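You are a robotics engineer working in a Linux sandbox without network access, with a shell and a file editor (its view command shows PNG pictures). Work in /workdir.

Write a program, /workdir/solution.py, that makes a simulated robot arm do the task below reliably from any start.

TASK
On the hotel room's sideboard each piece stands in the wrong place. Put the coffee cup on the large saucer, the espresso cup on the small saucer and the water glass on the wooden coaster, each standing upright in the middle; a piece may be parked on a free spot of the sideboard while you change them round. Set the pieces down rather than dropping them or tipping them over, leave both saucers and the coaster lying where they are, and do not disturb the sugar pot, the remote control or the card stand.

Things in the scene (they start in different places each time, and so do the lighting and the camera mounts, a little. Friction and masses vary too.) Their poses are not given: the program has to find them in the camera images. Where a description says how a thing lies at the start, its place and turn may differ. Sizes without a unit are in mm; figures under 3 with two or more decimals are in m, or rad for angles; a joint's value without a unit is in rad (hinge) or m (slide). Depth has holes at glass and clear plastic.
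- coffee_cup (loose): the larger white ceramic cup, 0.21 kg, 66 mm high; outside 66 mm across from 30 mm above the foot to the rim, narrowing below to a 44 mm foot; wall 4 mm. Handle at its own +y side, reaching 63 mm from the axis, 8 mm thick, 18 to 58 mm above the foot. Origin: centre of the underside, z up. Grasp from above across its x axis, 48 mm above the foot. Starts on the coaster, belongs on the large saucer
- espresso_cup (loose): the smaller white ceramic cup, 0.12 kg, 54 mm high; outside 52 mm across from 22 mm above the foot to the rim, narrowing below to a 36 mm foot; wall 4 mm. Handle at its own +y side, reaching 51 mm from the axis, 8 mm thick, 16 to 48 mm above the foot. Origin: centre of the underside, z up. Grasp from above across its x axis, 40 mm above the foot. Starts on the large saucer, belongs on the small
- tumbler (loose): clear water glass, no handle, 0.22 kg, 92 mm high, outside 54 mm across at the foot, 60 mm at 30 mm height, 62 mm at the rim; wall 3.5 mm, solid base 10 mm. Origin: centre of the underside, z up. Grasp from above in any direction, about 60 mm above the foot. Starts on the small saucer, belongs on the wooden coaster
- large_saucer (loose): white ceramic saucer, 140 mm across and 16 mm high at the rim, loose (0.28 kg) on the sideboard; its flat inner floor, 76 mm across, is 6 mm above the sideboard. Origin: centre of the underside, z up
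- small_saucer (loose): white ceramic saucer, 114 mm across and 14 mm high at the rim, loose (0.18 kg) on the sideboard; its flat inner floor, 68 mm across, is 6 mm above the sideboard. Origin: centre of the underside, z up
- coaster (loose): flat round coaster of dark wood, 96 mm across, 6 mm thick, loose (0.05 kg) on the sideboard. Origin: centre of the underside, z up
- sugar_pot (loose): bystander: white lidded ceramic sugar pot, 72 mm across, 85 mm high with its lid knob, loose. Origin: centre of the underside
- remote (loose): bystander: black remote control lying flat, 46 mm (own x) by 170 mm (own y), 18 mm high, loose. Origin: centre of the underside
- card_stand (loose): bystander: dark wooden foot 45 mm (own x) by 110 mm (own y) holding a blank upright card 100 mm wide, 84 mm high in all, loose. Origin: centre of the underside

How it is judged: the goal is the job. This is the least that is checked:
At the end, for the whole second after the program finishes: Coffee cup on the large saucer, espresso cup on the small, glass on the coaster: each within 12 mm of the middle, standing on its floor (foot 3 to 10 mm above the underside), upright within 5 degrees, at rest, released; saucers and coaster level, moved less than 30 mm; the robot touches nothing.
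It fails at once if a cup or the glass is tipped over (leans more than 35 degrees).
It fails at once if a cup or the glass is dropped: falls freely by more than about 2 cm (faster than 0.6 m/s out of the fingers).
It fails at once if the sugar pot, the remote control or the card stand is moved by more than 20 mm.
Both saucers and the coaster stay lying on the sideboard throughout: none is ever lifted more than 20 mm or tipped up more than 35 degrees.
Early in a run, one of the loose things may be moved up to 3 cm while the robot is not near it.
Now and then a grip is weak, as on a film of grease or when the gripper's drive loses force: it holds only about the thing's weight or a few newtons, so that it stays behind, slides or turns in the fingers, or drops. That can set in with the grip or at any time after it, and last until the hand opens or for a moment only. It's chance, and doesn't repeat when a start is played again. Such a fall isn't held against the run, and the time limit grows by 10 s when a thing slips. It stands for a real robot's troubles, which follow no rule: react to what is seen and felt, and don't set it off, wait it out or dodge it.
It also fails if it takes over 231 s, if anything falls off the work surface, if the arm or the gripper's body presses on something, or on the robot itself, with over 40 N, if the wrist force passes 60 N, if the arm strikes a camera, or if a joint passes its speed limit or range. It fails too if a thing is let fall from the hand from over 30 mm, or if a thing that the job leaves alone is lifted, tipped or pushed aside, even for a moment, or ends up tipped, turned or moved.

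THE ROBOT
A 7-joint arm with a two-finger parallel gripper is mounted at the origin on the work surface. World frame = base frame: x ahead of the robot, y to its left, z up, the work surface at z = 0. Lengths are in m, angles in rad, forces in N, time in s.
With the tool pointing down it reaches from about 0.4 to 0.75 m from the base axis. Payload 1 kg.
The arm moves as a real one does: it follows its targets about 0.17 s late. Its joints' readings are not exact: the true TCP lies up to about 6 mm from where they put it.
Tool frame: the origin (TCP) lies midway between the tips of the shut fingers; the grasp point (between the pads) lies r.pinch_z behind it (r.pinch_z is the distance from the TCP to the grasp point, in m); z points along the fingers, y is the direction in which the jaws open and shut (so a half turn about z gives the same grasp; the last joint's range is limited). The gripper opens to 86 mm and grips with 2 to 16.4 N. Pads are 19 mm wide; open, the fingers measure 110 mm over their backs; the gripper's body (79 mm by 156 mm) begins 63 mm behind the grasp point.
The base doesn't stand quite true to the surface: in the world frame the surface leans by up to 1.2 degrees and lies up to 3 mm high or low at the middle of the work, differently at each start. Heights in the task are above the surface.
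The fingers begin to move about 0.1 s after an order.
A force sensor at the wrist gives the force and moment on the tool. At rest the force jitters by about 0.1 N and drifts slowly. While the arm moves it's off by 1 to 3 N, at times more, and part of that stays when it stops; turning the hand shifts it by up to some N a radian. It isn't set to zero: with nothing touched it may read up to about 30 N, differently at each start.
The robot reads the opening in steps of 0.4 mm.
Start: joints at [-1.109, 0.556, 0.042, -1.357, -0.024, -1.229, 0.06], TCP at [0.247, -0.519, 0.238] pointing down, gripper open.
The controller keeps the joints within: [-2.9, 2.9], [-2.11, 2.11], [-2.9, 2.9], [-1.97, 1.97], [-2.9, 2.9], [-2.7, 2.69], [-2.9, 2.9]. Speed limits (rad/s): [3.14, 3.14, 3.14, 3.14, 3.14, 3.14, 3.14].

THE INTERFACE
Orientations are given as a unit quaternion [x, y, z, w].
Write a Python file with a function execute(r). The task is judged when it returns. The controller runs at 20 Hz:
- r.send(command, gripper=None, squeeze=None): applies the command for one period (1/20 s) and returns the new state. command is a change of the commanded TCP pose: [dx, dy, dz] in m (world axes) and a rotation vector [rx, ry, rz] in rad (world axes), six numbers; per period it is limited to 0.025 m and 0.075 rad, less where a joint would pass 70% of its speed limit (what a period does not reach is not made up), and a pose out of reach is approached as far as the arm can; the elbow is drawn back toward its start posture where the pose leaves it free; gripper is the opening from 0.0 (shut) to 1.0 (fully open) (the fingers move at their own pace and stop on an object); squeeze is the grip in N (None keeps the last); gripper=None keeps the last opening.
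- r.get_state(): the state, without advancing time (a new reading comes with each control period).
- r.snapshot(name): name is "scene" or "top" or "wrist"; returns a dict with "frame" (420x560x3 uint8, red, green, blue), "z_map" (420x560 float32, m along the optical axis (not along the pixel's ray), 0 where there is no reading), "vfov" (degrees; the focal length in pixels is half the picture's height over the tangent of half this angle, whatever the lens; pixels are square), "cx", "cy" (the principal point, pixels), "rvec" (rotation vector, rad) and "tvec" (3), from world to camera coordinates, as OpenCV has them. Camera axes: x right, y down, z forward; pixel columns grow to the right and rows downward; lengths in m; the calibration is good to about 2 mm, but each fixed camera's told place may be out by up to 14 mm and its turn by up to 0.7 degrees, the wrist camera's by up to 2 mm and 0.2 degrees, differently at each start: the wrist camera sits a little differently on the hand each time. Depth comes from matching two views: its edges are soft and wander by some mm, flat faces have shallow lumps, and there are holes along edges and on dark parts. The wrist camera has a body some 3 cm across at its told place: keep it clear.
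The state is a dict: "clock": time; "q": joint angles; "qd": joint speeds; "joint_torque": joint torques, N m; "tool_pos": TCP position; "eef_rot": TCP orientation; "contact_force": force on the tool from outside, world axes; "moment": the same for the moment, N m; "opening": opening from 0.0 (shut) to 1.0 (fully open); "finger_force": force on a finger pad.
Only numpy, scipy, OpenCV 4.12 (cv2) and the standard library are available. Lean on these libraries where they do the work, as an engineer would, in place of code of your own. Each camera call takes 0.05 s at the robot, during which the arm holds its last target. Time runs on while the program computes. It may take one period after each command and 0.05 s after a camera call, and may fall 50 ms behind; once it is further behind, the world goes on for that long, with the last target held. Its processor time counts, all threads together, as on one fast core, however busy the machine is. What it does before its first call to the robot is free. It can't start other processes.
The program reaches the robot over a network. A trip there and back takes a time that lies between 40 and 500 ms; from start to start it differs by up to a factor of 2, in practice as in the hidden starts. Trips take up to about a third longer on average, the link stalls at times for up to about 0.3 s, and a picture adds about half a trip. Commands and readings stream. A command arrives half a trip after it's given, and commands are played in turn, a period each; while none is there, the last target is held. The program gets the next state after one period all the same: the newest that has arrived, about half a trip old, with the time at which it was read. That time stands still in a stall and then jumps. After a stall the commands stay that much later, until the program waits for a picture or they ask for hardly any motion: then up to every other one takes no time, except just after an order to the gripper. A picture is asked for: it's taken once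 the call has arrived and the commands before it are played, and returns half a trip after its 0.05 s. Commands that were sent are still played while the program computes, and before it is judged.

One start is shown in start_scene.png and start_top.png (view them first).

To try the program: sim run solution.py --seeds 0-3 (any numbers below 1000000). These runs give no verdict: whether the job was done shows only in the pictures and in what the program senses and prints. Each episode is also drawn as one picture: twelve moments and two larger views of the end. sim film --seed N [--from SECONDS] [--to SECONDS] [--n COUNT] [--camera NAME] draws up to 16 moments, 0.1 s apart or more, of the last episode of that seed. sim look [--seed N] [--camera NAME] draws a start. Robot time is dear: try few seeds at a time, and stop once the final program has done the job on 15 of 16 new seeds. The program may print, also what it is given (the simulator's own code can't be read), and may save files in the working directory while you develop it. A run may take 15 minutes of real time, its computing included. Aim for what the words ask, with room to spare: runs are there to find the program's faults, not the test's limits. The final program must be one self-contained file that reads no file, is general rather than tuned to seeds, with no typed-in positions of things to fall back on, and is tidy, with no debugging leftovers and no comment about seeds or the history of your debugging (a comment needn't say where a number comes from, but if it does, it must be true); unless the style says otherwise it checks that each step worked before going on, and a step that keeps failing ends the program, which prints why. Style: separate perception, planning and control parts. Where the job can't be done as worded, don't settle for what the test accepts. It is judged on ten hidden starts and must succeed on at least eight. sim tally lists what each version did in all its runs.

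View /workdir/start_scene.png

View /workdir/start_top.png

```bash
cd /workdir; ls -la; sim --help; sim run --help; sim look --help; sim film --help; nproc; python3 -V
```

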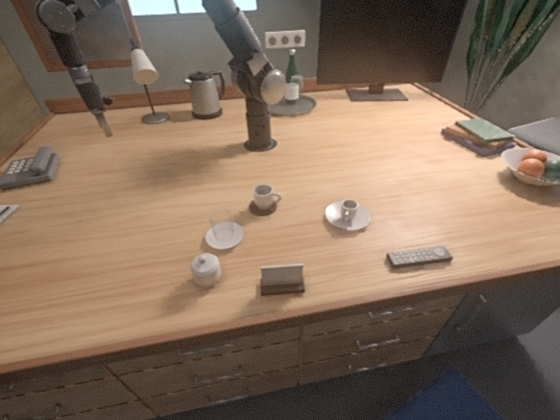

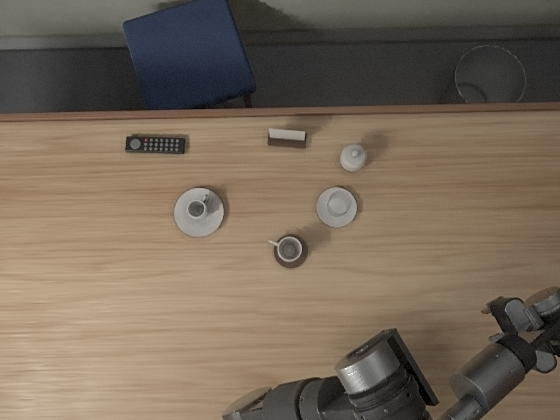

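```text
total 612
drwxr-xr-x  3 agent agent   4096 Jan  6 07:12 .
drwxr-xr-x 23 root  root    4096 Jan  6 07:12 ..
drwxr-xr-x  2 agent agent   4096 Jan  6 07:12 pics
-rw-r--r--  1 agent agent 328855 Jan  1  1970 start_scene.png
-rw-r--r--  1 agent agent 278598 Jan  1  1970 start_top.png
usage: sim [-h] {run,look,film,tally} ...

positional arguments:
  {run,look,film,tally}

options:
  -h, --help            show this help message and exit
usage: sim run [-h] [--seeds SEEDS] [--film] program

positional arguments:
  program

options:
  -h, --help     show this help message and exit
  --seeds SEEDS
  --film
usage: sim look [-h] [--seed SEED] [--camera CAMERA]

options:
  -h, --help       show this help message and exit
  --seed SEED
  --camera CAMERA
usage: sim film [-h] [--seed SEED] [--from START] [--to STOP] [--n N]
                [--camera CAMERA]

options:
  -h, --help       show this help message and exit
  --seed SEED
  --from START
  --to STOP
  --n N
  --camera CAMERA
4
Python 3.13.15
```

```bash
cd /workdir; mkdir -p data; cat > probe.py <<'E'
import numpy as np, pickle, time, os
def execute(r):
    s=r.get_state(); print(s, r.pinch_z, [a for a in dir(r) if not a.startswith('_')])
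    out={}
    for n in ('top','scene','wrist'):
        out[n]=r.snapshot(n); print(n,{k:v for k,v in out[n].items() if k not in('frame','z_map')}, r.get_state()['clock'])
    out['state']=r.get_state()
    k=len([f for f in os.listdir('data') if f.startswith('p0_')])
    pickle.dump(out,open(f'data/p0_{time.time():.3f}.pk','wb'))
E
sim run probe.py --seeds 0-5; ls data pics; python3 -c "import matplotlib; print('mpl')"
```

```text
seed 0: ran (2.61 s)
  peaks (forces smoothed over 0.04 s; joint_speed as a share of its limit): {'wrist_N': 0.14, 'joint_speed': 0.0}
  printed:
    {'clock': 0.0, 'q': array([-1.1093367 ,  0.55586275,  0.04358616, -1.36550329, -0.02158849,
           -1.22933759,  0.06033141]), 'qd': array([-0.00702161, -0.00148401, -0.00458272, -0.0011601 , -0.00170318,
            0.0027003 ,  0.00039435]), 'joint_torque': array([ -0.27409157, -39.7781628 ,  -1.68490515,   9.05737525,
            -0.64570577,  -0.07869552,   0.06329922]), 'tool_pos': array([ 0.24695522, -0.51525486,  0.2354521 ]), 'eef_rot': array([ 0.84585705, -0.53339063, -0.00311091, -0.00325759]), 'contact_force': array([  6.24950497,  12.06010296, -20.20376912]), 'moment': array([ 0.36565268, -0.02527279,  0.09657638]), 'finger_force': 0.0, 'opening': 0.9988543371522095} 0.0115 ['Unreachable', 'get_state', 'pinch_z', 'send', 'snapshot']
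    top {'vfov': 44.40855407295302, 'cx': 281.40168446438196, 'cy': 206.74834335800287, 'rvec': array([ 2.10948   , -2.13910144,  0.17864536]), 'tvec': array([-0.02497862,  0.57996226,  1.35925546])} 0.3083
    scene {'vfov': 72.93871693111777, 'cx': 280.97924163378445, 'cy': 210.65370087600357, 'rvec': array([ 1.84852992,  1.61864201, -0.64911713]), 'tvec': array([-0.06208814, -0.36646144,  1.28218501])} 0.7417
    wrist {'vfov': 55.73023319264619, 'cx': 279.49895628121016, 'cy': 208.84472237291402, 'rvec': array([-0.67096313,  2.96012596,  0.48099962]), 'tvec': array([0.02433674, 0.50171326, 0.56716329])} 1.175
seed 1: ran (2.51 s)
  peaks (forces smoothed over 0.04 s; joint_speed as a share of its limit): {'wrist_N': 0.22, 'joint_speed': 0.0}
  printed:
    {'clock': 0.0, 'q': array([-1.10987111,  0.55588326,  0.04332419, -1.36550242, -0.02175466,
           -1.22927277,  0.06029117]), 'qd': array([-4.42069696e-03, -5.08396574e-04,  2.12221608e-04,  1.08298798e-03,
           -4.80320325e-05,  1.35822807e-03,  8.00743824e-04]), 'joint_torque': array([  0.35321165, -39.818723  ,  -1.44826819,   9.1182535 ,
            -0.54649879,  -0.05949566,   0.06217823]), 'tool_pos': array([ 0.24651834, -0.51546846,  0.23546173]), 'eef_rot': array([ 0.84568091, -0.53367035, -0.00316318, -0.00312079]), 'contact_force': array([  1.8093634 , -11.46262945,  -5.20888105]), 'moment': array([ 0.02633475, -0.0018581 ,  0.00077698]), 'finger_force': 0.0, 'opening': 0.9988543371522095} 0.0115 ['Unreachable', 'get_state', 'pinch_z', 'send', 'snapshot']
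    top {'vfov': 44.40855407295302, 'cx': 281.40168446438196, 'cy': 206.74834335800287, 'rvec': array([ 2.10816723, -2.15186077,  0.17181363]), 'tvec': array([0.00624755, 0.5663696 , 1.38073375])} 0.2833
    scene {'vfov': 72.93871693111777, 'cx': 280.97924163378445, 'cy': 210.65370087600357, 'rvec': array([ 1.85562756,  1.54592475, -0.67268625]), 'tvec': array([-0.0955972 , -0.36322125,  1.26877696])} 0.6917
    wrist {'vfov': 55.73023319264619, 'cx': 279.49895628121016, 'cy': 208.84472237291402, 'rvec': array([-0.66988942,  2.96024047,  0.4808667 ]), 'tvec': array([0.02418955, 0.501722  , 0.56716785])} 1.0917
seed 2: ran (2.4 s)
  peaks (forces smoothed over 0.04 s; joint_speed as a share of its limit): {'wrist_N': 0.13, 'joint_speed': 0.0}
  printed:
    {'clock': 0.0, 'q': array([-1.10916209,  0.55588059,  0.04362677, -1.36550823, -0.0215642 ,
           -1.22927228,  0.06030617]), 'qd': array([-4.85786431e-03,  7.24561192e-05, -2.65725118e-03, -1.56640908e-03,
           -1.69761954e-03, -4.19900652e-04,  1.49739698e-04]), 'joint_torque': array([-4.19406775e-01, -3.97492800e+01, -1.80251012e+00,  9.05983229e+00,
           -6.33876601e-01, -7.26756318e-02, -1.07679114e-02]), 'tool_pos': array([ 0.24707975, -0.51521694,  0.23543689]), 'eef_rot': array([ 0.84591742, -0.533295  , -0.0030813 , -0.0032666 ]), 'contact_force': array([ -0.46682524,  -4.39643792, -17.32911564]), 'moment': array([ 0.13040342, -0.24869286,  0.05858681]), 'finger_force': 0.0, 'opening': 0.9988543371522095} 0.0115 ['Unreachable', 'get_state', 'pinch_z', 'send', 'snapshot']
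    top {'vfov': 44.40855407295302, 'cx': 281.40168446438196, 'cy': 206.74834335800287, 'rvec': array([ 2.13937077, -2.11022459,  0.20740735]), 'tvec': array([-0.03660843,  0.58517894,  1.37930286])} 0.2583
    scene {'vfov': 72.93871693111777, 'cx': 280.97924163378445, 'cy': 210.65370087600357, 'rvec': array([ 1.84599288,  1.63186312, -0.67408208]), 'tvec': array([-0.04551324, -0.389247  ,  1.27674874])} 0.6333
    wrist {'vfov': 55.73023319264619, 'cx': 279.49895628121016, 'cy': 208.84472237291402, 'rvec': array([-0.67117418,  2.96009983,  0.48102406]), 'tvec': array([0.02436595, 0.50170813, 0.56716606])} 1.0
seed 3: ran (2.34 s)
  peaks (forces smoothed over 0.04 s; joint_speed as a share of its limit): {'wrist_N': 0.12, 'joint_speed': 0.0}
  printed:
    {'clock': 0.0, 'q': array([-1.10899098,  0.55587451,  0.04376023, -1.36541429, -0.0214491 ,
           -1.22917887,  0.0603137 ]), 'qd': array([-6.63712722e-03,  3.70851130e-04, -4.52084006e-03, -1.14801485e-03,
           -3.33432404e-03, -1.32297425e-03,  4.80062789e-05]), 'joint_torque': array([ -0.65963904, -40.11774006,  -1.92776168,   8.90326574,
            -0.65044168,  -0.06580373,   0.07610335]), 'tool_pos': array([ 0.24729527, -0.51519811,  0.23545886]), 'eef_rot': array([ 0.84598061, -0.5331953 , -0.00295291, -0.00329675]), 'contact_force': array([ 5.6819105 , -0.03446319,  0.50792849]), 'moment': array([-0.00618203, -0.07677482,  0.04065103]), 'finger_force': 0.0, 'opening': 0.9988543371522095} 0.0115 ['Unreachable', 'get_state', 'pinch_z', 'send', 'snapshot']
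    top {'vfov': 44.40855407295302, 'cx': 281.40168446438196, 'cy': 206.74834335800287, 'rvec': array([ 2.15027703, -2.10122169,  0.1810186 ]), 'tvec': array([-0.02686068,  0.55529583,  1.38212215])} 0.25
    scene {'vfov': 72.93871693111777, 'cx': 280.97924163378445, 'cy': 210.65370087600357, 'rvec': array([ 1.87333087,  1.62841983, -0.65716282]), 'tvec': array([-0.05137737, -0.40213142,  1.27066448])} 0.6
    wrist {'vfov': 55.73023319264619, 'cx': 279.49895628121016, 'cy': 208.84472237291402, 'rvec': array([-0.67165172,  2.96018595,  0.48075797]), 'tvec': array([0.02443794, 0.50187543, 0.56711276])} 0.9417
seed 4: ran (2.64 s)
  peaks (forces smoothed over 0.04 s; joint_speed as a share of its limit): {'wrist_N': 0.21, 'joint_speed': 0.0}
  printed:
    {'clock': 0.0, 'q': array([-1.10981105,  0.55588327,  0.04337636, -1.3654438 , -0.02173041,
           -1.22924885,  0.06026853]), 'qd': array([-3.81818805e-03, -1.08296994e-03, -2.93496212e-03, -6.86837941e-05,
           -1.05516423e-03, -8.25062329e-04, -2.93173748e-06]), 'joint_torque': array([ 3.07183028e-01, -4.00579440e+01, -1.63167703e+00,  9.02158775e+00,
           -6.27522755e-01, -7.89670845e-04, -2.70894064e-02]), 'tool_pos': array([ 0.24659635, -0.51547091,  0.23547704]), 'eef_rot': array([ 0.84571242, -0.5336207 , -0.0031146 , -0.00312235]), 'contact_force': array([-14.12782115,  -1.17105479,  -4.27952819]), 'moment': array([-0.05389444,  0.37899786,  0.10328781]), 'finger_force': 0.0, 'opening': 0.9988543371522095} 0.0115 ['Unreachable', 'get_state', 'pinch_z', 'send', 'snapshot']
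    top {'vfov': 44.40855407295302, 'cx': 281.40168446438196, 'cy': 206.74834335800287, 'rvec': array([ 2.13270637, -2.12056453,  0.1762214 ]), 'tvec': array([-0.0145953 ,  0.56983898,  1.38029303])} 0.3167
    scene {'vfov': 72.93871693111777, 'cx': 280.97924163378445, 'cy': 210.65370087600357, 'rvec': array([ 1.83634998,  1.58214661, -0.71630529]), 'tvec': array([-0.07587899, -0.32892689,  1.30006548])} 0.7667
    wrist {'vfov': 55.73023319264619, 'cx': 279.49895628121016, 'cy': 208.84472237291402, 'rvec': array([-0.67018469,  2.9602613 ,  0.48080511]), 'tvec': array([0.02423679, 0.50177426, 0.56715038])} 1.2083
seed 5: ran (2.78 s)
  peaks (forces smoothed over 0.04 s; joint_speed as a share of its limit): {'wrist_N': 0.13, 'joint_speed': 0.0}
  printed:
    {'clock': 0.0, 'q': array([-1.10919958,  0.55586086,  0.04358537, -1.36557002, -0.02154438,
           -1.22936162,  0.06026402]), 'qd': array([-6.69035221e-03, -2.16046933e-03, -2.98243199e-03,  4.33032989e-05,
           -2.22290647e-03, -3.92039416e-03, -7.67823730e-04]), 'joint_torque': array([ -0.34541026, -39.6896461 ,  -1.74273391,   8.99514115,
            -0.67706746,  -0.07948947,   0.09120265]), 'tool_pos': array([ 0.24701958, -0.51518247,  0.23542953]), 'eef_rot': array([ 0.84590762, -0.53331   , -0.00314   , -0.00329706]), 'contact_force': array([  2.77994313, -14.19244129,  -2.76775365]), 'moment': array([-0.96656226, -0.11404184, -0.37485134]), 'finger_force': 0.0, 'opening': 0.9988543371522095} 0.0115 ['Unreachable', 'get_state', 'pinch_z', 'send', 'snapshot']
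    top {'vfov': 44.40855407295302, 'cx': 281.40168446438196, 'cy': 206.74834335800287, 'rvec': array([ 2.10503715, -2.15143972,  0.18497494]), 'tvec': array([-0.01757912,  0.56515548,  1.36344026])} 0.3417
    scene {'vfov': 72.93871693111777, 'cx': 280.97924163378445, 'cy': 210.65370087600357, 'rvec': array([ 1.83441456,  1.61805014, -0.64962165]), 'tvec': array([-0.05249181, -0.37826262,  1.27864196])} 0.8417
    wrist {'vfov': 55.73023319264619, 'cx': 279.49895628121016, 'cy': 208.84472237291402, 'rvec': array([-0.6708052 ,  2.9600687 ,  0.48109791]), 'tvec': array([0.02430308, 0.50164603, 0.56718561])} 1.3333
6 run
data:
p0_1799219562.203.pk
p0_1799219562.214.pk
p0_1799219562.273.pk
p0_1799219562.299.pk
p0_1799219564.342.pk
p0_1799219564.428.pk

pics:
Traceback (most recent call last):
  File "<string>", line 1, in <module>
    import matplotlib; print('mpl')
    ^^^^^^^^^^^^^^^^^
ModuleNotFoundError: No module named 'matplotlib'
```

```bash
cd /workdir; cat > lib.py <<'E'
import numpy as np, cv2, pickle, glob
from scipy.spatial.transform import Rotation as Rot
def cloud(s):
    h,w=s['z_map'].shape; f=h/2/np.tan(np.radians(s['vfov'])/2)
    u,v=np.meshgrid(np.arange(w),np.arange(h)); z=s['z_map']
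    P=np.stack([(u-s['cx'])/f*z,(v-s['cy'])/f*z,z],-1)
    R=Rot.from_rotvec(s['rvec']).as_matrix()
    return (P-s['tvec'])@R, z>0
def campos(s):
    R=Rot.from_rotvec(s['rvec']).as_matrix(); return -R.T@s['tvec'],R
def hm(s,lo=-.01,hi=.1):
    P,ok=cloud(s); im=cv2.applyColorMap(np.clip((P[...,2]-lo)/(hi-lo)*255,0,255).astype('u1'),cv2.COLORMAP_TURBO); im[~ok]=0; return im
E
python3 - <<'E'
from lib import *
fs=sorted(glob.glob('data/p0_*'))
rows=[]
for f in fs:
    d=pickle.load(open(f,'rb'))
    for n in('top','scene','wrist'): print(n,campos(d[n])[0].round(3))
    s=d['state']; Rt=Rot.from_quat(s['eef_rot']).as_matrix(); c,R=campos(d['wrist'])
    print(Rt.T@(c-s['tool_pos']), (Rt.T@R.T).round(3))
    rows.append(np.hstack([d['top']['frame'][...,::-1],hm(d['top']),d['scene']['frame'][...,::-1]]))
cv2.imwrite('a.png',np.vstack(rows[:3]));cv2.imwrite('b.png',np.vstack(rows[3:]))
cv2.imwrite('c.png',np.hstack([d['wrist']['frame'][...,::-1],hm(d['wrist']),hm(d['scene'])]))
E
```

View /workdir/a.png

View /workdir/b.png

View /workdir/c.png

```text
top [ 0.304 -0.027  1.458]
scene [ 1.168 -0.113  0.635]
wrist [ 0.304 -0.581  0.38 ]
[ 0.08266851 -0.02295411 -0.14472361] [[-0.    -0.951 -0.308]
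 [ 1.    -0.    -0.   ]
 [ 0.    -0.308  0.951]]
top [ 0.316 -0.022  1.465]
scene [ 1.176 -0.105  0.624]
wrist [ 0.304 -0.581  0.38 ]
[ 0.08265205 -0.02277177 -0.14472805] [[-0.    -0.951 -0.308]
 [ 1.    -0.    -0.   ]
 [ 0.    -0.308  0.951]]
top [ 0.327 -0.013  1.456]
scene [ 1.178 -0.127  0.59 ]
wrist [ 0.303 -0.581  0.38 ]
[ 0.08264058 -0.02279805 -0.14471676] [[-0.    -0.951 -0.308]
 [ 1.    -0.    -0.   ]
 [ 0.    -0.308  0.951]]
top [ 0.331 -0.045  1.44 ]
scene [ 1.162 -0.116  0.647]
wrist [ 0.303 -0.581  0.38 ]
[ 0.08265855 -0.02284546 -0.14472744] [[-0.    -0.951 -0.308]
 [ 1.    -0.    -0.   ]
 [ 0.    -0.308  0.951]]
top [ 0.323 -0.024  1.458]
scene [ 1.184 -0.085  0.628]
wrist [ 0.303 -0.581  0.38 ]
[ 0.08265497 -0.02271964 -0.14476108] [[-0.    -0.951 -0.308]
 [ 1.    -0.    -0.   ]
 [ 0.    -0.308  0.951]]
top [ 0.317 -0.031  1.441]
scene [ 1.172 -0.126  0.626]
wrist [ 0.303 -0.581  0.38 ]
[ 0.08265021 -0.02274447 -0.1447351 ] [[-0.    -0.951 -0.308]
 [ 1.    -0.    -0.   ]
 [ 0.    -0.308  0.951]]
```

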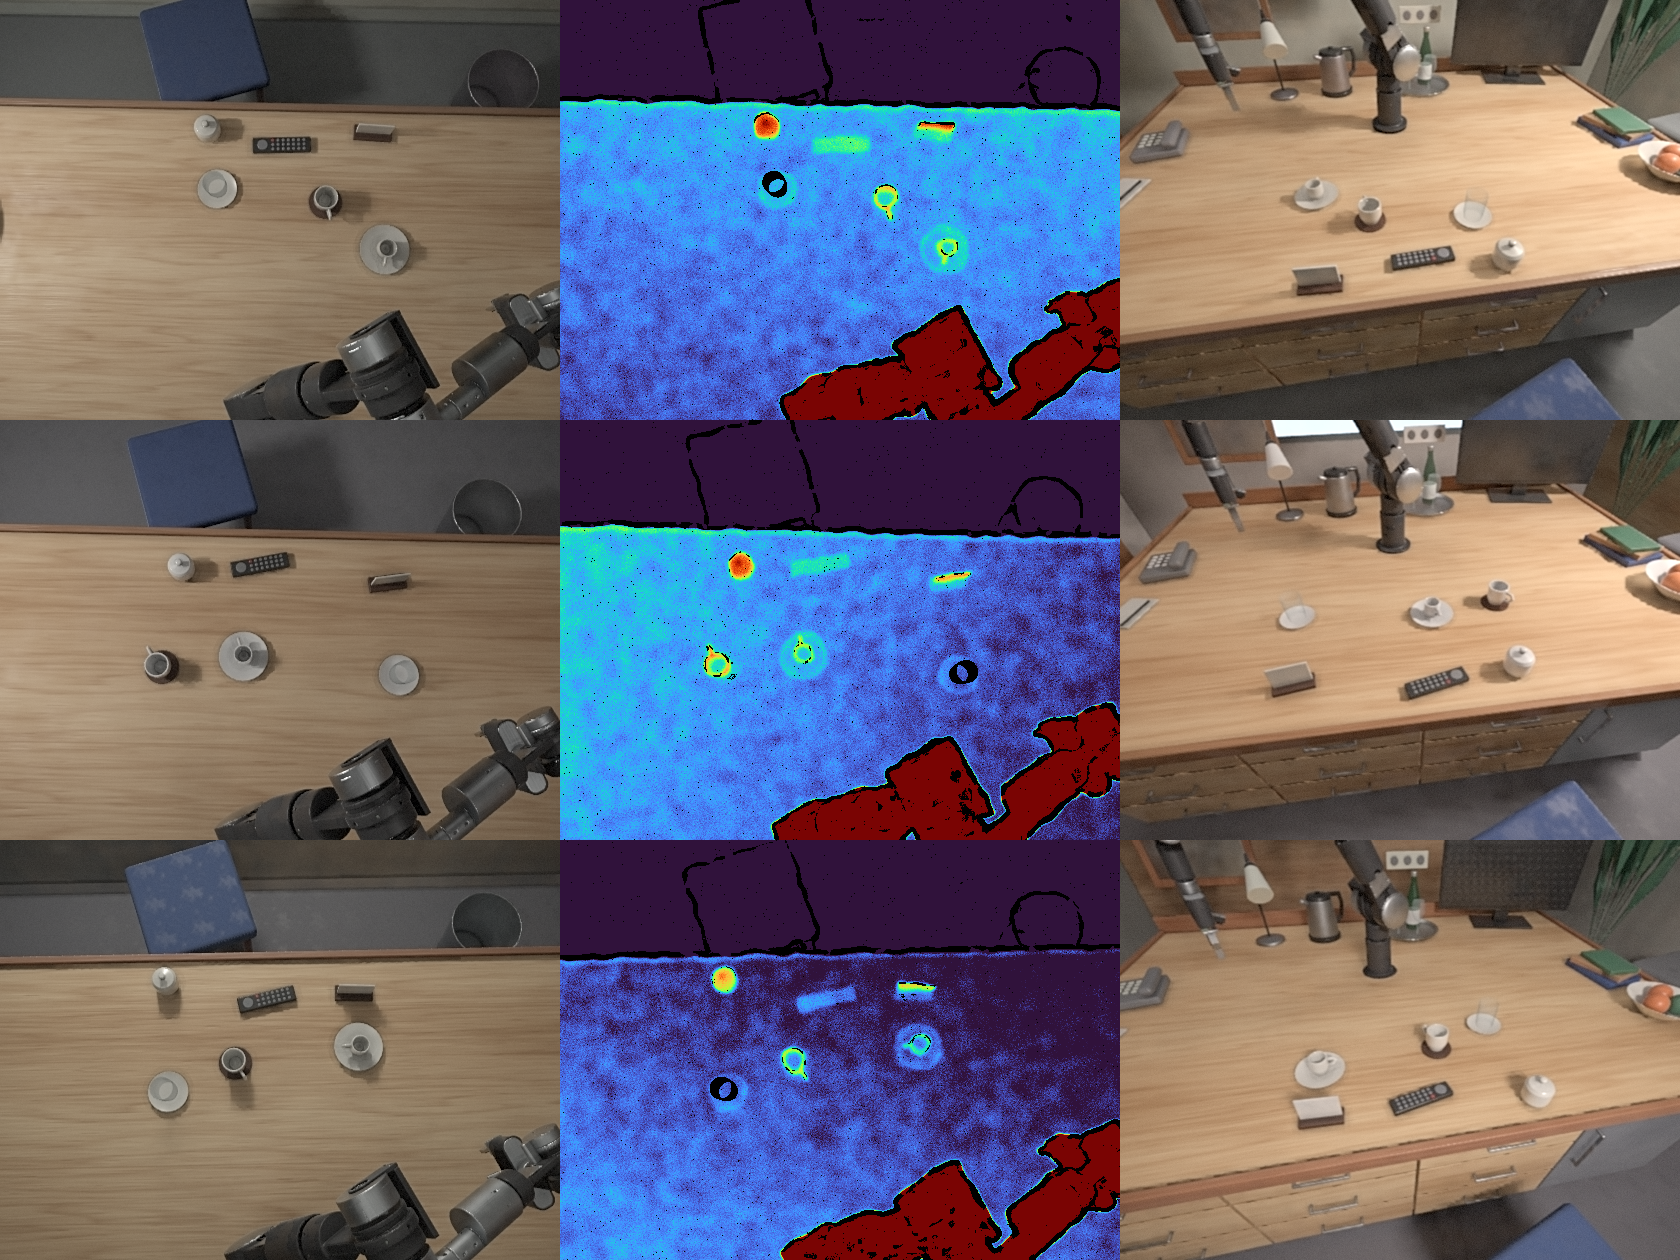

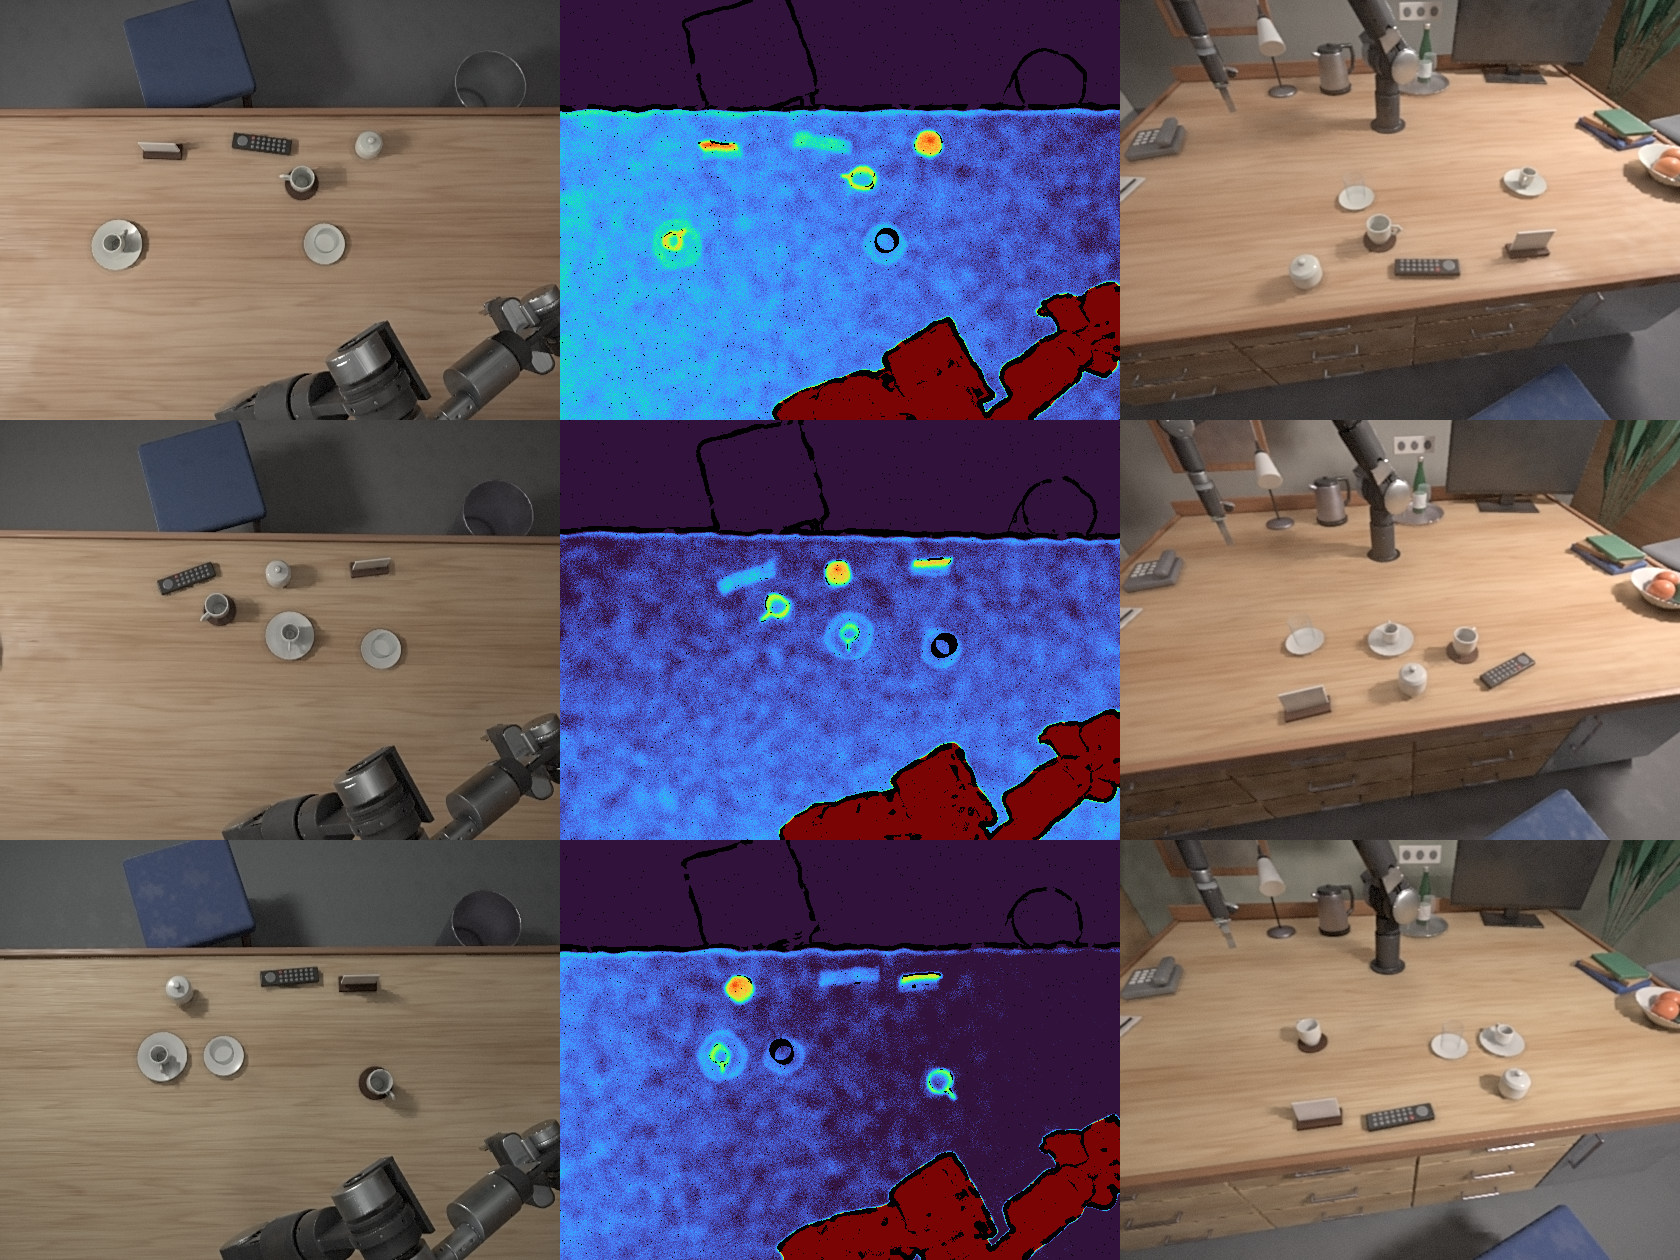

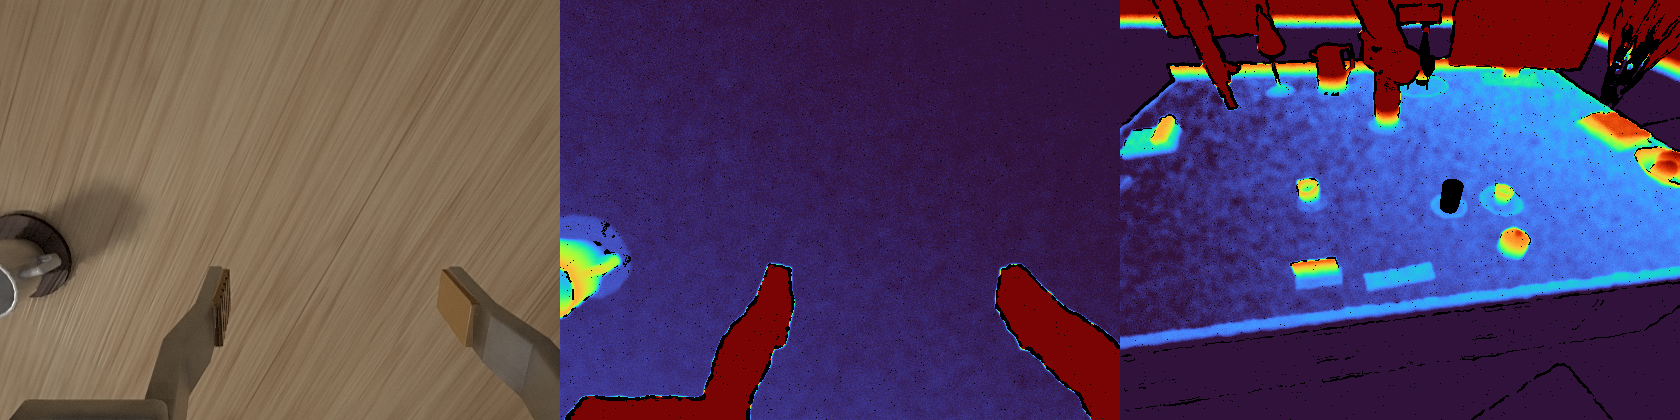

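```bash
cd /workdir; python3 - <<'E'
from lib import *
fs=sorted(glob.glob('data/p0_*'))
rows=[]
for f in fs[:4]:
    s=pickle.load(open(f,'rb'))['top']
    P,ok=cloud(s); m=ok&(abs(P[...,2])<.04)&(P[...,0]>.25)&(P[...,0]<.8)&(abs(P[...,1])<.5)
    Q=P[m]
    for i in range(4):
        A=np.c_[Q[:,:2],np.ones(len(Q))]; c=np.linalg.lstsq(A,Q[:,2],rcond=None)[0]; e=Q[:,2]-A@c; Q=Q[abs(e)<2.5*e.std()]
    h=P[...,2]-P[...,:2]@c[:2]-c[2]; print(c,e.std(), P[m][:,0].max(), np.percentile(P[ok&(abs(h)<.02)&(abs(P[...,1])<.3)][:,0],99.9))
    im=cv2.applyColorMap(np.clip((h+.01)/.11*255,0,255).astype('u1'),cv2.COLORMAP_TURBO); im[~ok]=0
    fr=s['frame'].astype(float); 
    ch=np.log(fr[...,0]+5)-np.log(fr[...,2]+5); ch=np.repeat(np.clip(ch*300+30,0,255).astype('u1')[...,None],3,2)
    rows.append(cv2.resize(np.hstack([x[105:290,85:430] for x in (s['frame'][...,::-1],im,ch)]),None,fx=1.8,fy=1.8,interpolation=cv2.INTER_NEAREST))
cv2.imwrite('a.png',np.vstack(rows))
E
```

View /workdir/a.png

```text
[ 0.01604084 -0.00306363  0.00182401] 0.0038370784529286996 0.7999935835070653 0.8706823176828802
[0.00864659 0.01735474 0.0029693 ] 0.0038827654673063796 0.7999856836102515 0.8858723819893928
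[-0.01993538  0.00872963  0.00621687] 0.0039127671722210735 0.7999907401092824 0.861926759940381
[-0.00392245  0.01363388  0.00983211] 0.0038167963645475253 0.7999905020720084 0.8793707308933781
```

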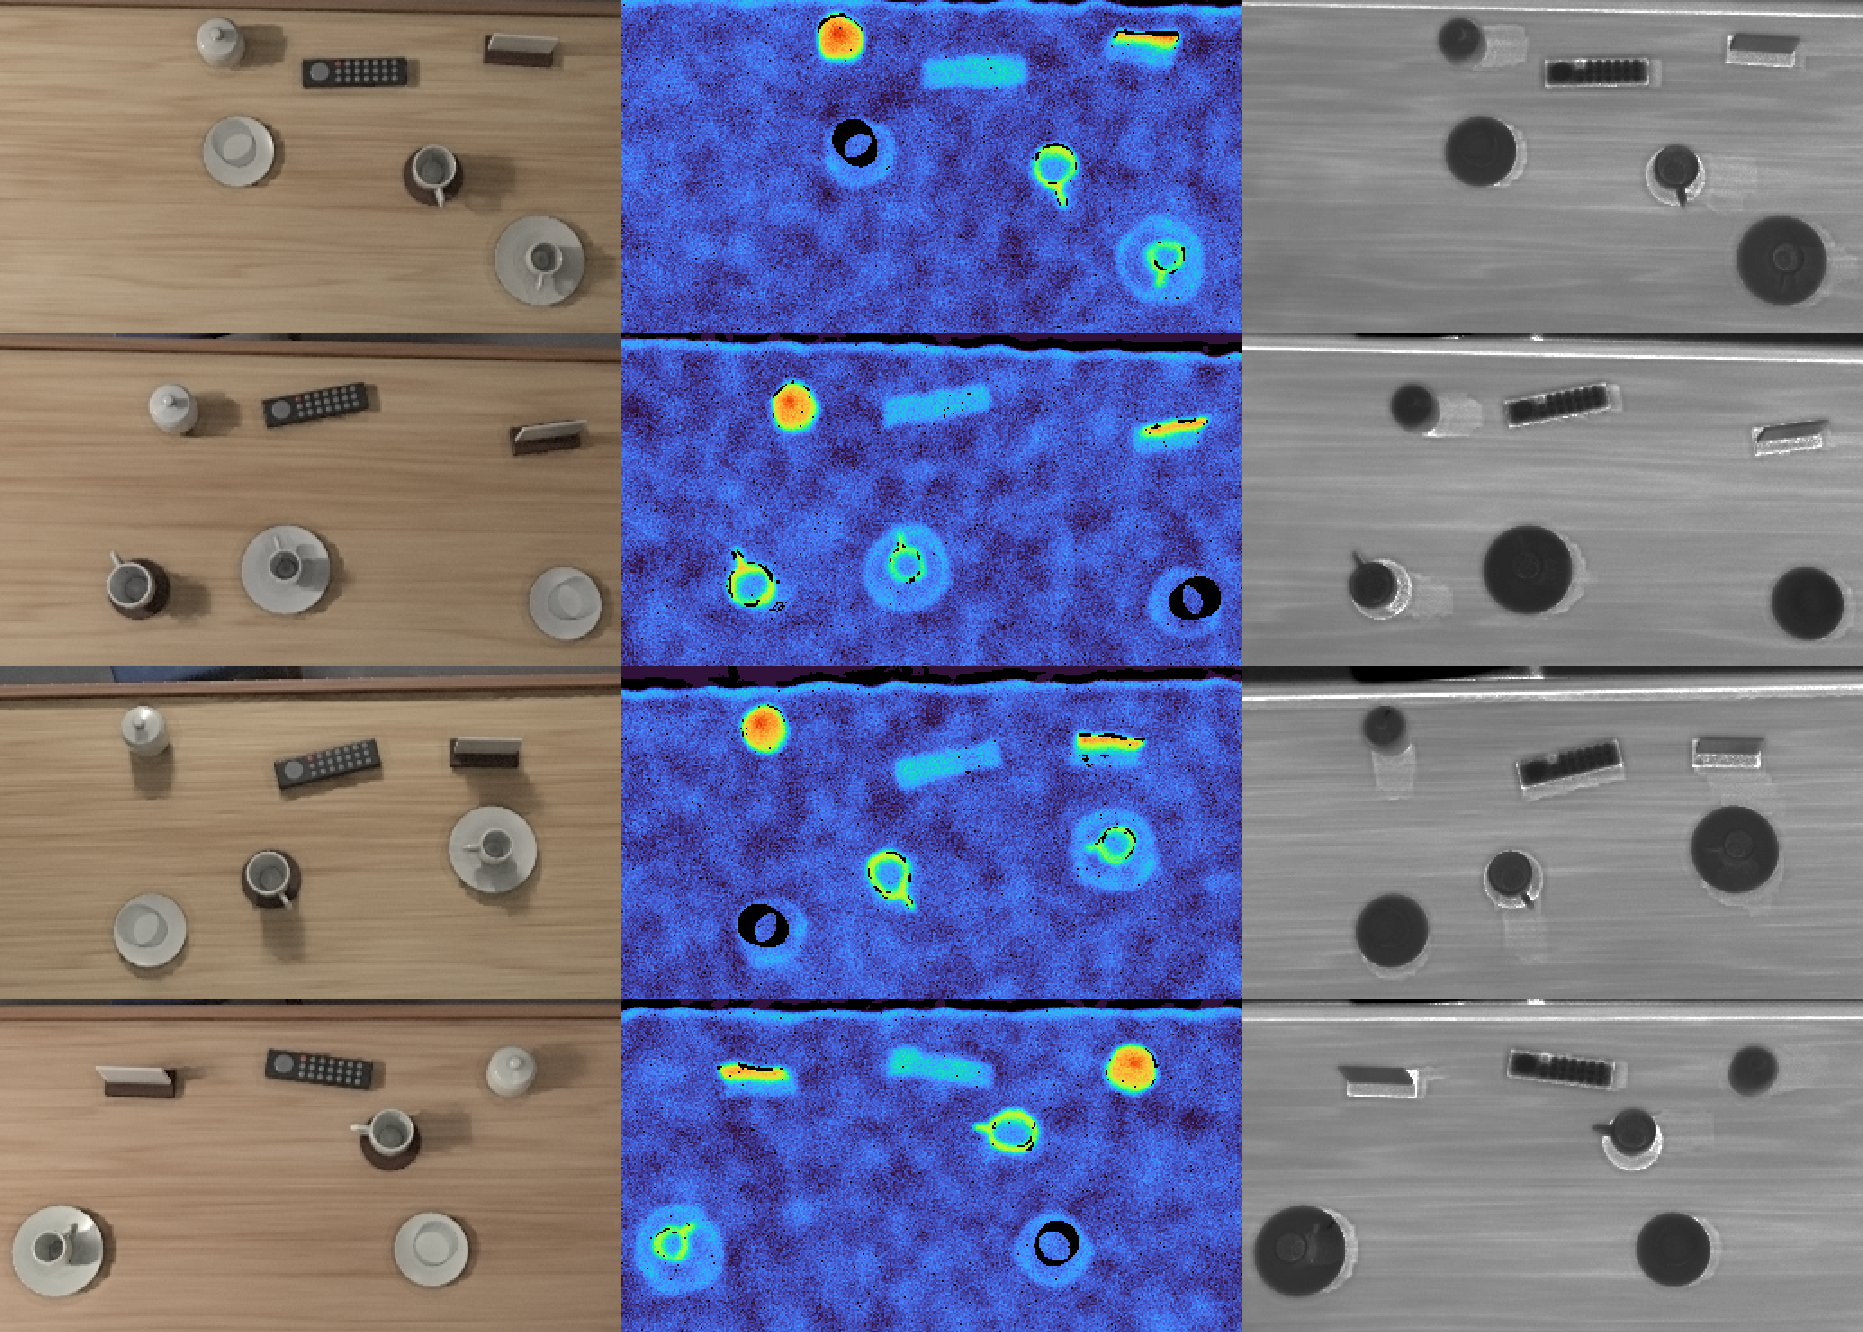

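```bash
cd /workdir; cat > probe2.py <<'E'
import numpy as np, pickle, time, os, cv2
from scipy.spatial.transform import Rotation as Rot
from scipy import ndimage as ni
def cloud(s):
    h,w=s['z_map'].shape; f=h/2/np.tan(np.radians(s['vfov'])/2)
    u,v=np.meshgrid(np.arange(w),np.arange(h)); z=s['z_map']
    P=np.stack([(u-s['cx'])/f*z,(v-s['cy'])/f*z,z],-1)
    R=Rot.from_rotvec(s['rvec']).as_matrix()
    return (P-s['tvec'])@R, z>0
def heights(s,tol):
    P,ok=cloud(s); m=ok&(abs(P[...,2])<tol)&(P[...,0]>.25)&(P[...,0]<.8)&(abs(P[...,1])<.5)
    Q=P[m][::9]
    for i in range(6):
        A=np.c_[Q[:,:2],np.ones(len(Q))]; c=np.linalg.lstsq(A,Q[:,2],rcond=None)[0]; e=Q[:,2]-A@c; Q=Q[abs(e)<2.2*e.std()]
    return P,ok,P[...,2]-P[...,:2]@c[:2]-c[2],c
def down(y): return Rot.from_euler('z',y)*Rot.from_euler('x',np.pi)
def execute(r):
    log=[];shots=[]
    def send(c,**k):
        s=r.send(c,**k); log.append((np.array(c),k,s)); return s
    def wait(n,**k):
        for i in range(n): send(np.zeros(6),**k)
    def snap(tag,n='wrist'):
        s=r.snapshot(n); shots.append((tag,s,r.get_state(),len(log))); return s
    def move(p,y,v=.25,fix=True):
        s=r.get_state(); d=np.array(p)-s['tool_pos']; w=(down(y)*Rot.from_quat(s['eef_rot']).inv()).as_rotvec()
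        n=int(max(np.linalg.norm(d)/v,np.linalg.norm(w)/.9,.3)*20*1.5)
        u=np.linspace(0,1,n+1); u=np.diff(3*u**2-2*u**3)
        for a in u: send(np.r_[d,w]*a)
        wait(20); s=r.get_state()
        print('move err mm',((s['tool_pos']-p)*1e3).round(1),(down(y)*Rot.from_quat(s['eef_rot']).inv()).as_rotvec().round(4),s['q'].round(2),s['contact_force'].round(2))
    s=snap('top','top'); P,ok,h,c=heights(s,.04)
    fr=s['frame'].astype(float); ch=np.log(fr[...,0]+5)-np.log(fr[...,2]+5)
    white=(ch<.5*np.median(ch[200:300]))&(np.arange(420)[:,None]>110)&(np.arange(420)[:,None]<290)
    lab,n=ni.label(ni.binary_opening(white,iterations=2)); blobs=[]
    for i in range(1,n+1):
        m=(lab==i)&ok
        if m.sum()>250 and np.median(P[m][:,0])<.735 and np.median(h[m])<.08 and np.median(h[m])>0: blobs.append((m.sum(),np.median(P[m],0)))
    blobs.sort(key=lambda b:-b[0]); print(blobs)
    for a,p in blobs[:3]:
        y=np.arctan2(p[1],p[0]); move([p[0],p[1],.17],y); snap('hi')
        move([p[0]-.02*np.cos(y),p[1]-.02*np.sin(y),.13],y); s=snap('lo')
    P,ok,h,c=heights(s,.03); m=ok&(h>.058)&(h<.085)&(np.linalg.norm(P[...,:2]-p[:2],axis=-1)<.09)
    Q=P[m][:,:2]; cc=np.median(Q,0)
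    for i in range(20):
        d=Q-cc; rr=np.linalg.norm(d,axis=1); w=abs(rr-.031)<(.015 if i<8 else .005); cc=cc+2*((d/rr[:,None])*(rr-.031)[:,None])[w].mean(0)
    m=ok&(h>.04)&(h<.085)&(abs(np.linalg.norm(P[...,:2]-cc,axis=-1)-.053)<.01); d=(P[m][:,:2]-cc).mean(0); yh=np.arctan2(d[1],d[0])
    y=y+(yh-y+np.pi/2)%np.pi-np.pi/2; z=c@[*cc,1]+.006+.048-.0115; print(cc,yh,z,c)
    move([*cc,.12],y); snap('above'); move([*cc,z],y,.06); snap('open'); snap('open','scene')
    wait(30,gripper=0,squeeze=16.4); snap('shut'); snap('shut','scene')
    move([*cc,z+.025],y,.04); snap('lifted')
    for i in range(56): send([0,0,-.0005,0,0,0])
    wait(20); snap('down'); wait(25,gripper=1); move([*cc,.15],y,.08); snap('after')
    for rad in(.40,.35,.30): move([rad,0,.13],0)
    move([.33,0,.05],0)
    pickle.dump((log,shots),open(f'data/p1_{time.time():.3f}.pk','wb'))
E
sim run probe2.py --seeds 0-1; ls pics
```

```text
seed 0: ran (51.72 s)
  peaks (forces smoothed over 0.04 s; joint_speed as a share of its limit): {'wrist_N': 10.04, 'joint_speed': 0.59}
  printed:
    [(np.int64(1957), array([0.48386067, 0.42283262, 0.02522945])), (np.int64(1031), array([ 0.47694796, -0.14700622,  0.01437281])), (np.int64(507), array([ 0.66603913, -0.08786406,  0.03684197]))]
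    move err mm [ 0.3 -3.6  3. ] [-0.0041  0.008   0.    ] [ 0.67  0.72  0.15 -1.24 -0.11 -1.18  0.11] [  4.49  11.29 -20.35]
    move err mm [-0.1 -0.2 -0. ] [ 0.0002 -0.0001  0.0001] [ 0.7   0.74  0.1  -1.34 -0.08 -1.06  0.09] [  4.75  10.86 -19.96]
    move err mm [1.2 0.4 0.3] [ 0.0002  0.0003 -0.0001] [-0.13  0.53 -0.18 -1.65  0.11 -0.97 -0.04] [  5.17  12.07 -20.29]
    move err mm [ 0.1  0.3 -0.1] [-0.0008  0.0005 -0.0008] [-0.14  0.55 -0.15 -1.77  0.11 -0.84 -0.04] [  5.52  11.9  -20.2 ]
    move err mm [ 0.2  1.3 -0.5] [ 0.0004 -0.0005 -0.0025] [-0.13  0.82  0.08 -1.07 -0.06 -1.26  0.07] [  5.15  11.61 -20.01]
    move err mm [-0.6 -0.2  1.4] [0.0001 0.0012 0.0003] [-0.13  0.81  0.07 -1.21 -0.06 -1.12  0.07] [  5.26  12.07 -19.99]
    [ 0.65152308 -0.09404134] 1.4378272992876908 0.04541872039786532 [0.00564696 0.01229694 0.00039602]
    move err mm [ 0.1 -0.2 -0.1] [-0.0002 -0.0009  0.0003] [-0.25  0.8   0.27 -1.25 -0.22 -1.12 -1.4 ] [  5.38  10.1  -20.45]
    move err mm [-1.8  0.2 -1. ] [-0.0004 -0.0036 -0.0002] [-0.18  0.91  0.14 -1.27 -0.14 -0.97 -1.45] [  5.1   10.42 -20.11]
    move err mm [-0.   0.1 -0.1] [-0.0001  0.0002 -0.0001] [-0.16  0.88  0.1  -1.24 -0.09 -1.02 -1.48] [  5.09  10.19 -22.21]
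    move err mm [0.6 0.3 0.6] [-0.0006  0.0013 -0.0002] [-0.16  0.8   0.1  -1.16 -0.08 -1.18 -1.49] [  5.38  10.43 -20.62]
    move err mm [0.2 0.  0.4] [-0.0005  0.0009  0.0006] [ 0.36  0.5  -0.41 -1.93  0.28 -0.76 -0.2 ] [  5.01  11.77 -20.06]
    move err mm [-0.1 -0.2 -0.4] [ 0.0003 -0.0007  0.0005] [ 0.65  0.64 -0.84 -1.97  0.65 -0.83 -0.55] [  5.17  11.99 -20.21]
    move err mm [ 9.9 -5.6  0.4] [-0.0065 -0.0435  0.0317] [ 0.72  1.22 -1.5  -1.97  1.23 -1.39 -1.16] [  5.12  11.85 -20.17]
    move err mm [11.9 -0.3  3.8] [ 0.0004 -0.0092  0.0005] [ 0.69  1.39 -1.42 -1.97  1.45 -1.37 -1.25] [  5.13  11.73 -20.05]
seed 1: ran (46.01 s)
  peaks (forces smoothed over 0.04 s; joint_speed as a share of its limit): {'wrist_N': 1.29, 'joint_speed': 0.59}
  printed:
    [(np.int64(1763), array([ 0.5676998 , -0.22378341,  0.00484234])), (np.int64(868), array([0.44599882, 0.31273055, 0.00633233])), (np.int64(641), array([0.71440018, 0.03382753, 0.00857963])), (np.int64(433), array([0.53758236, 0.13188513, 0.027345  ]))]
    move err mm [ 0.8 -3.6  3. ] [0.0051 0.0073 0.    ] [-0.44  0.66  0.17 -1.36 -0.12 -1.12  0.12] [  2.5  -10.51  -5.42]
    move err mm [-0.6  0.1 -0.4] [-0.0004 -0.0011  0.0001] [-0.39  0.68  0.1  -1.47 -0.07 -1.    0.1 ] [  2.32 -10.43  -5.02]
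    move err mm [ 1.6 -0.7  1.1] [-0.002   0.0028  0.0001] [ 0.55  0.54  0.15 -1.6  -0.09 -1.01  0.12] [  1.94 -10.15  -5.33]
    move err mm [-1.  -0.8 -0.6] [ 0.0013 -0.0018  0.0001] [ 0.61  0.57  0.07 -1.69 -0.05 -0.89  0.09] [  2.39 -10.06  -5.  ]
    move err mm [ 0.8  0.2 -1.2] [-0.0001 -0.0008  0.0003] [ 0.04  0.93  0.12 -0.84 -0.09 -1.38  0.08] [  2.01 -10.55  -5.37]
    move err mm [-0.5 -0.3  0.3] [0.     0.0001 0.0005] [ 0.04  0.9   0.1  -1.01 -0.09 -1.23  0.08] [ 2.28 -9.88 -5.13]
    [0.62270426 0.06835761] 2.690610920588147 0.04265622621746401 [-0.01119909 -0.00083755  0.0071872 ]
    move err mm [-0.2  1.  -0. ] [-0.0007  0.0005 -0.0005] [ 0.16  0.79 -0.02 -1.3   0.02 -1.06  0.59] [  1.99 -10.52  -5.17]
    move err mm [-0.2 -0.  -0.5] [ 0.     -0.0008 -0.0001] [ 0.13  0.88  0.03 -1.37 -0.03 -0.9   0.62] [  2.22 -10.68  -4.77]
    move err mm [ 0. -0.  0.] [ 0.     -0.0001  0.0001] [ 0.12  0.84  0.05 -1.36 -0.04 -0.95  0.63] [  2.56 -10.94  -5.19]
    move err mm [0.2 0.1 0.2] [-0.0001  0.0005 -0.001 ] [ 0.11  0.74  0.07 -1.29 -0.05 -1.11  0.63] [  2.45 -10.91  -5.38]
    move err mm [0.2 0.1 0.1] [ 0.0001  0.0004 -0.0001] [ 0.28  0.46 -0.29 -1.96  0.19 -0.75 -0.12] [  2.06 -10.44  -4.95]
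    move err mm [ 0.1 -0.2 -0.1] [-0.      0.0002  0.0005] [ 0.65  0.64 -0.84 -1.97  0.65 -0.83 -0.55] [  2.35 -10.41  -4.7 ]
    move err mm [ 9.5 -6.   0.4] [-0.0067 -0.045   0.0338] [ 0.72  1.22 -1.5  -1.97  1.23 -1.39 -1.16] [  1.99 -10.65  -5.18]
    move err mm [11.9 -0.3  3.7] [ 0.0004 -0.0093  0.0004] [ 0.69  1.39 -1.42 -1.97  1.45 -1.37 -1.25] [  2.16 -10.39  -4.9 ]
seed 0 drawn, picture: /workdir/pics/film_8_0.png
seed 1 drawn, picture: /workdir/pics/film_8_1.png
2 run
film_8_0.png
film_8_1.png
```

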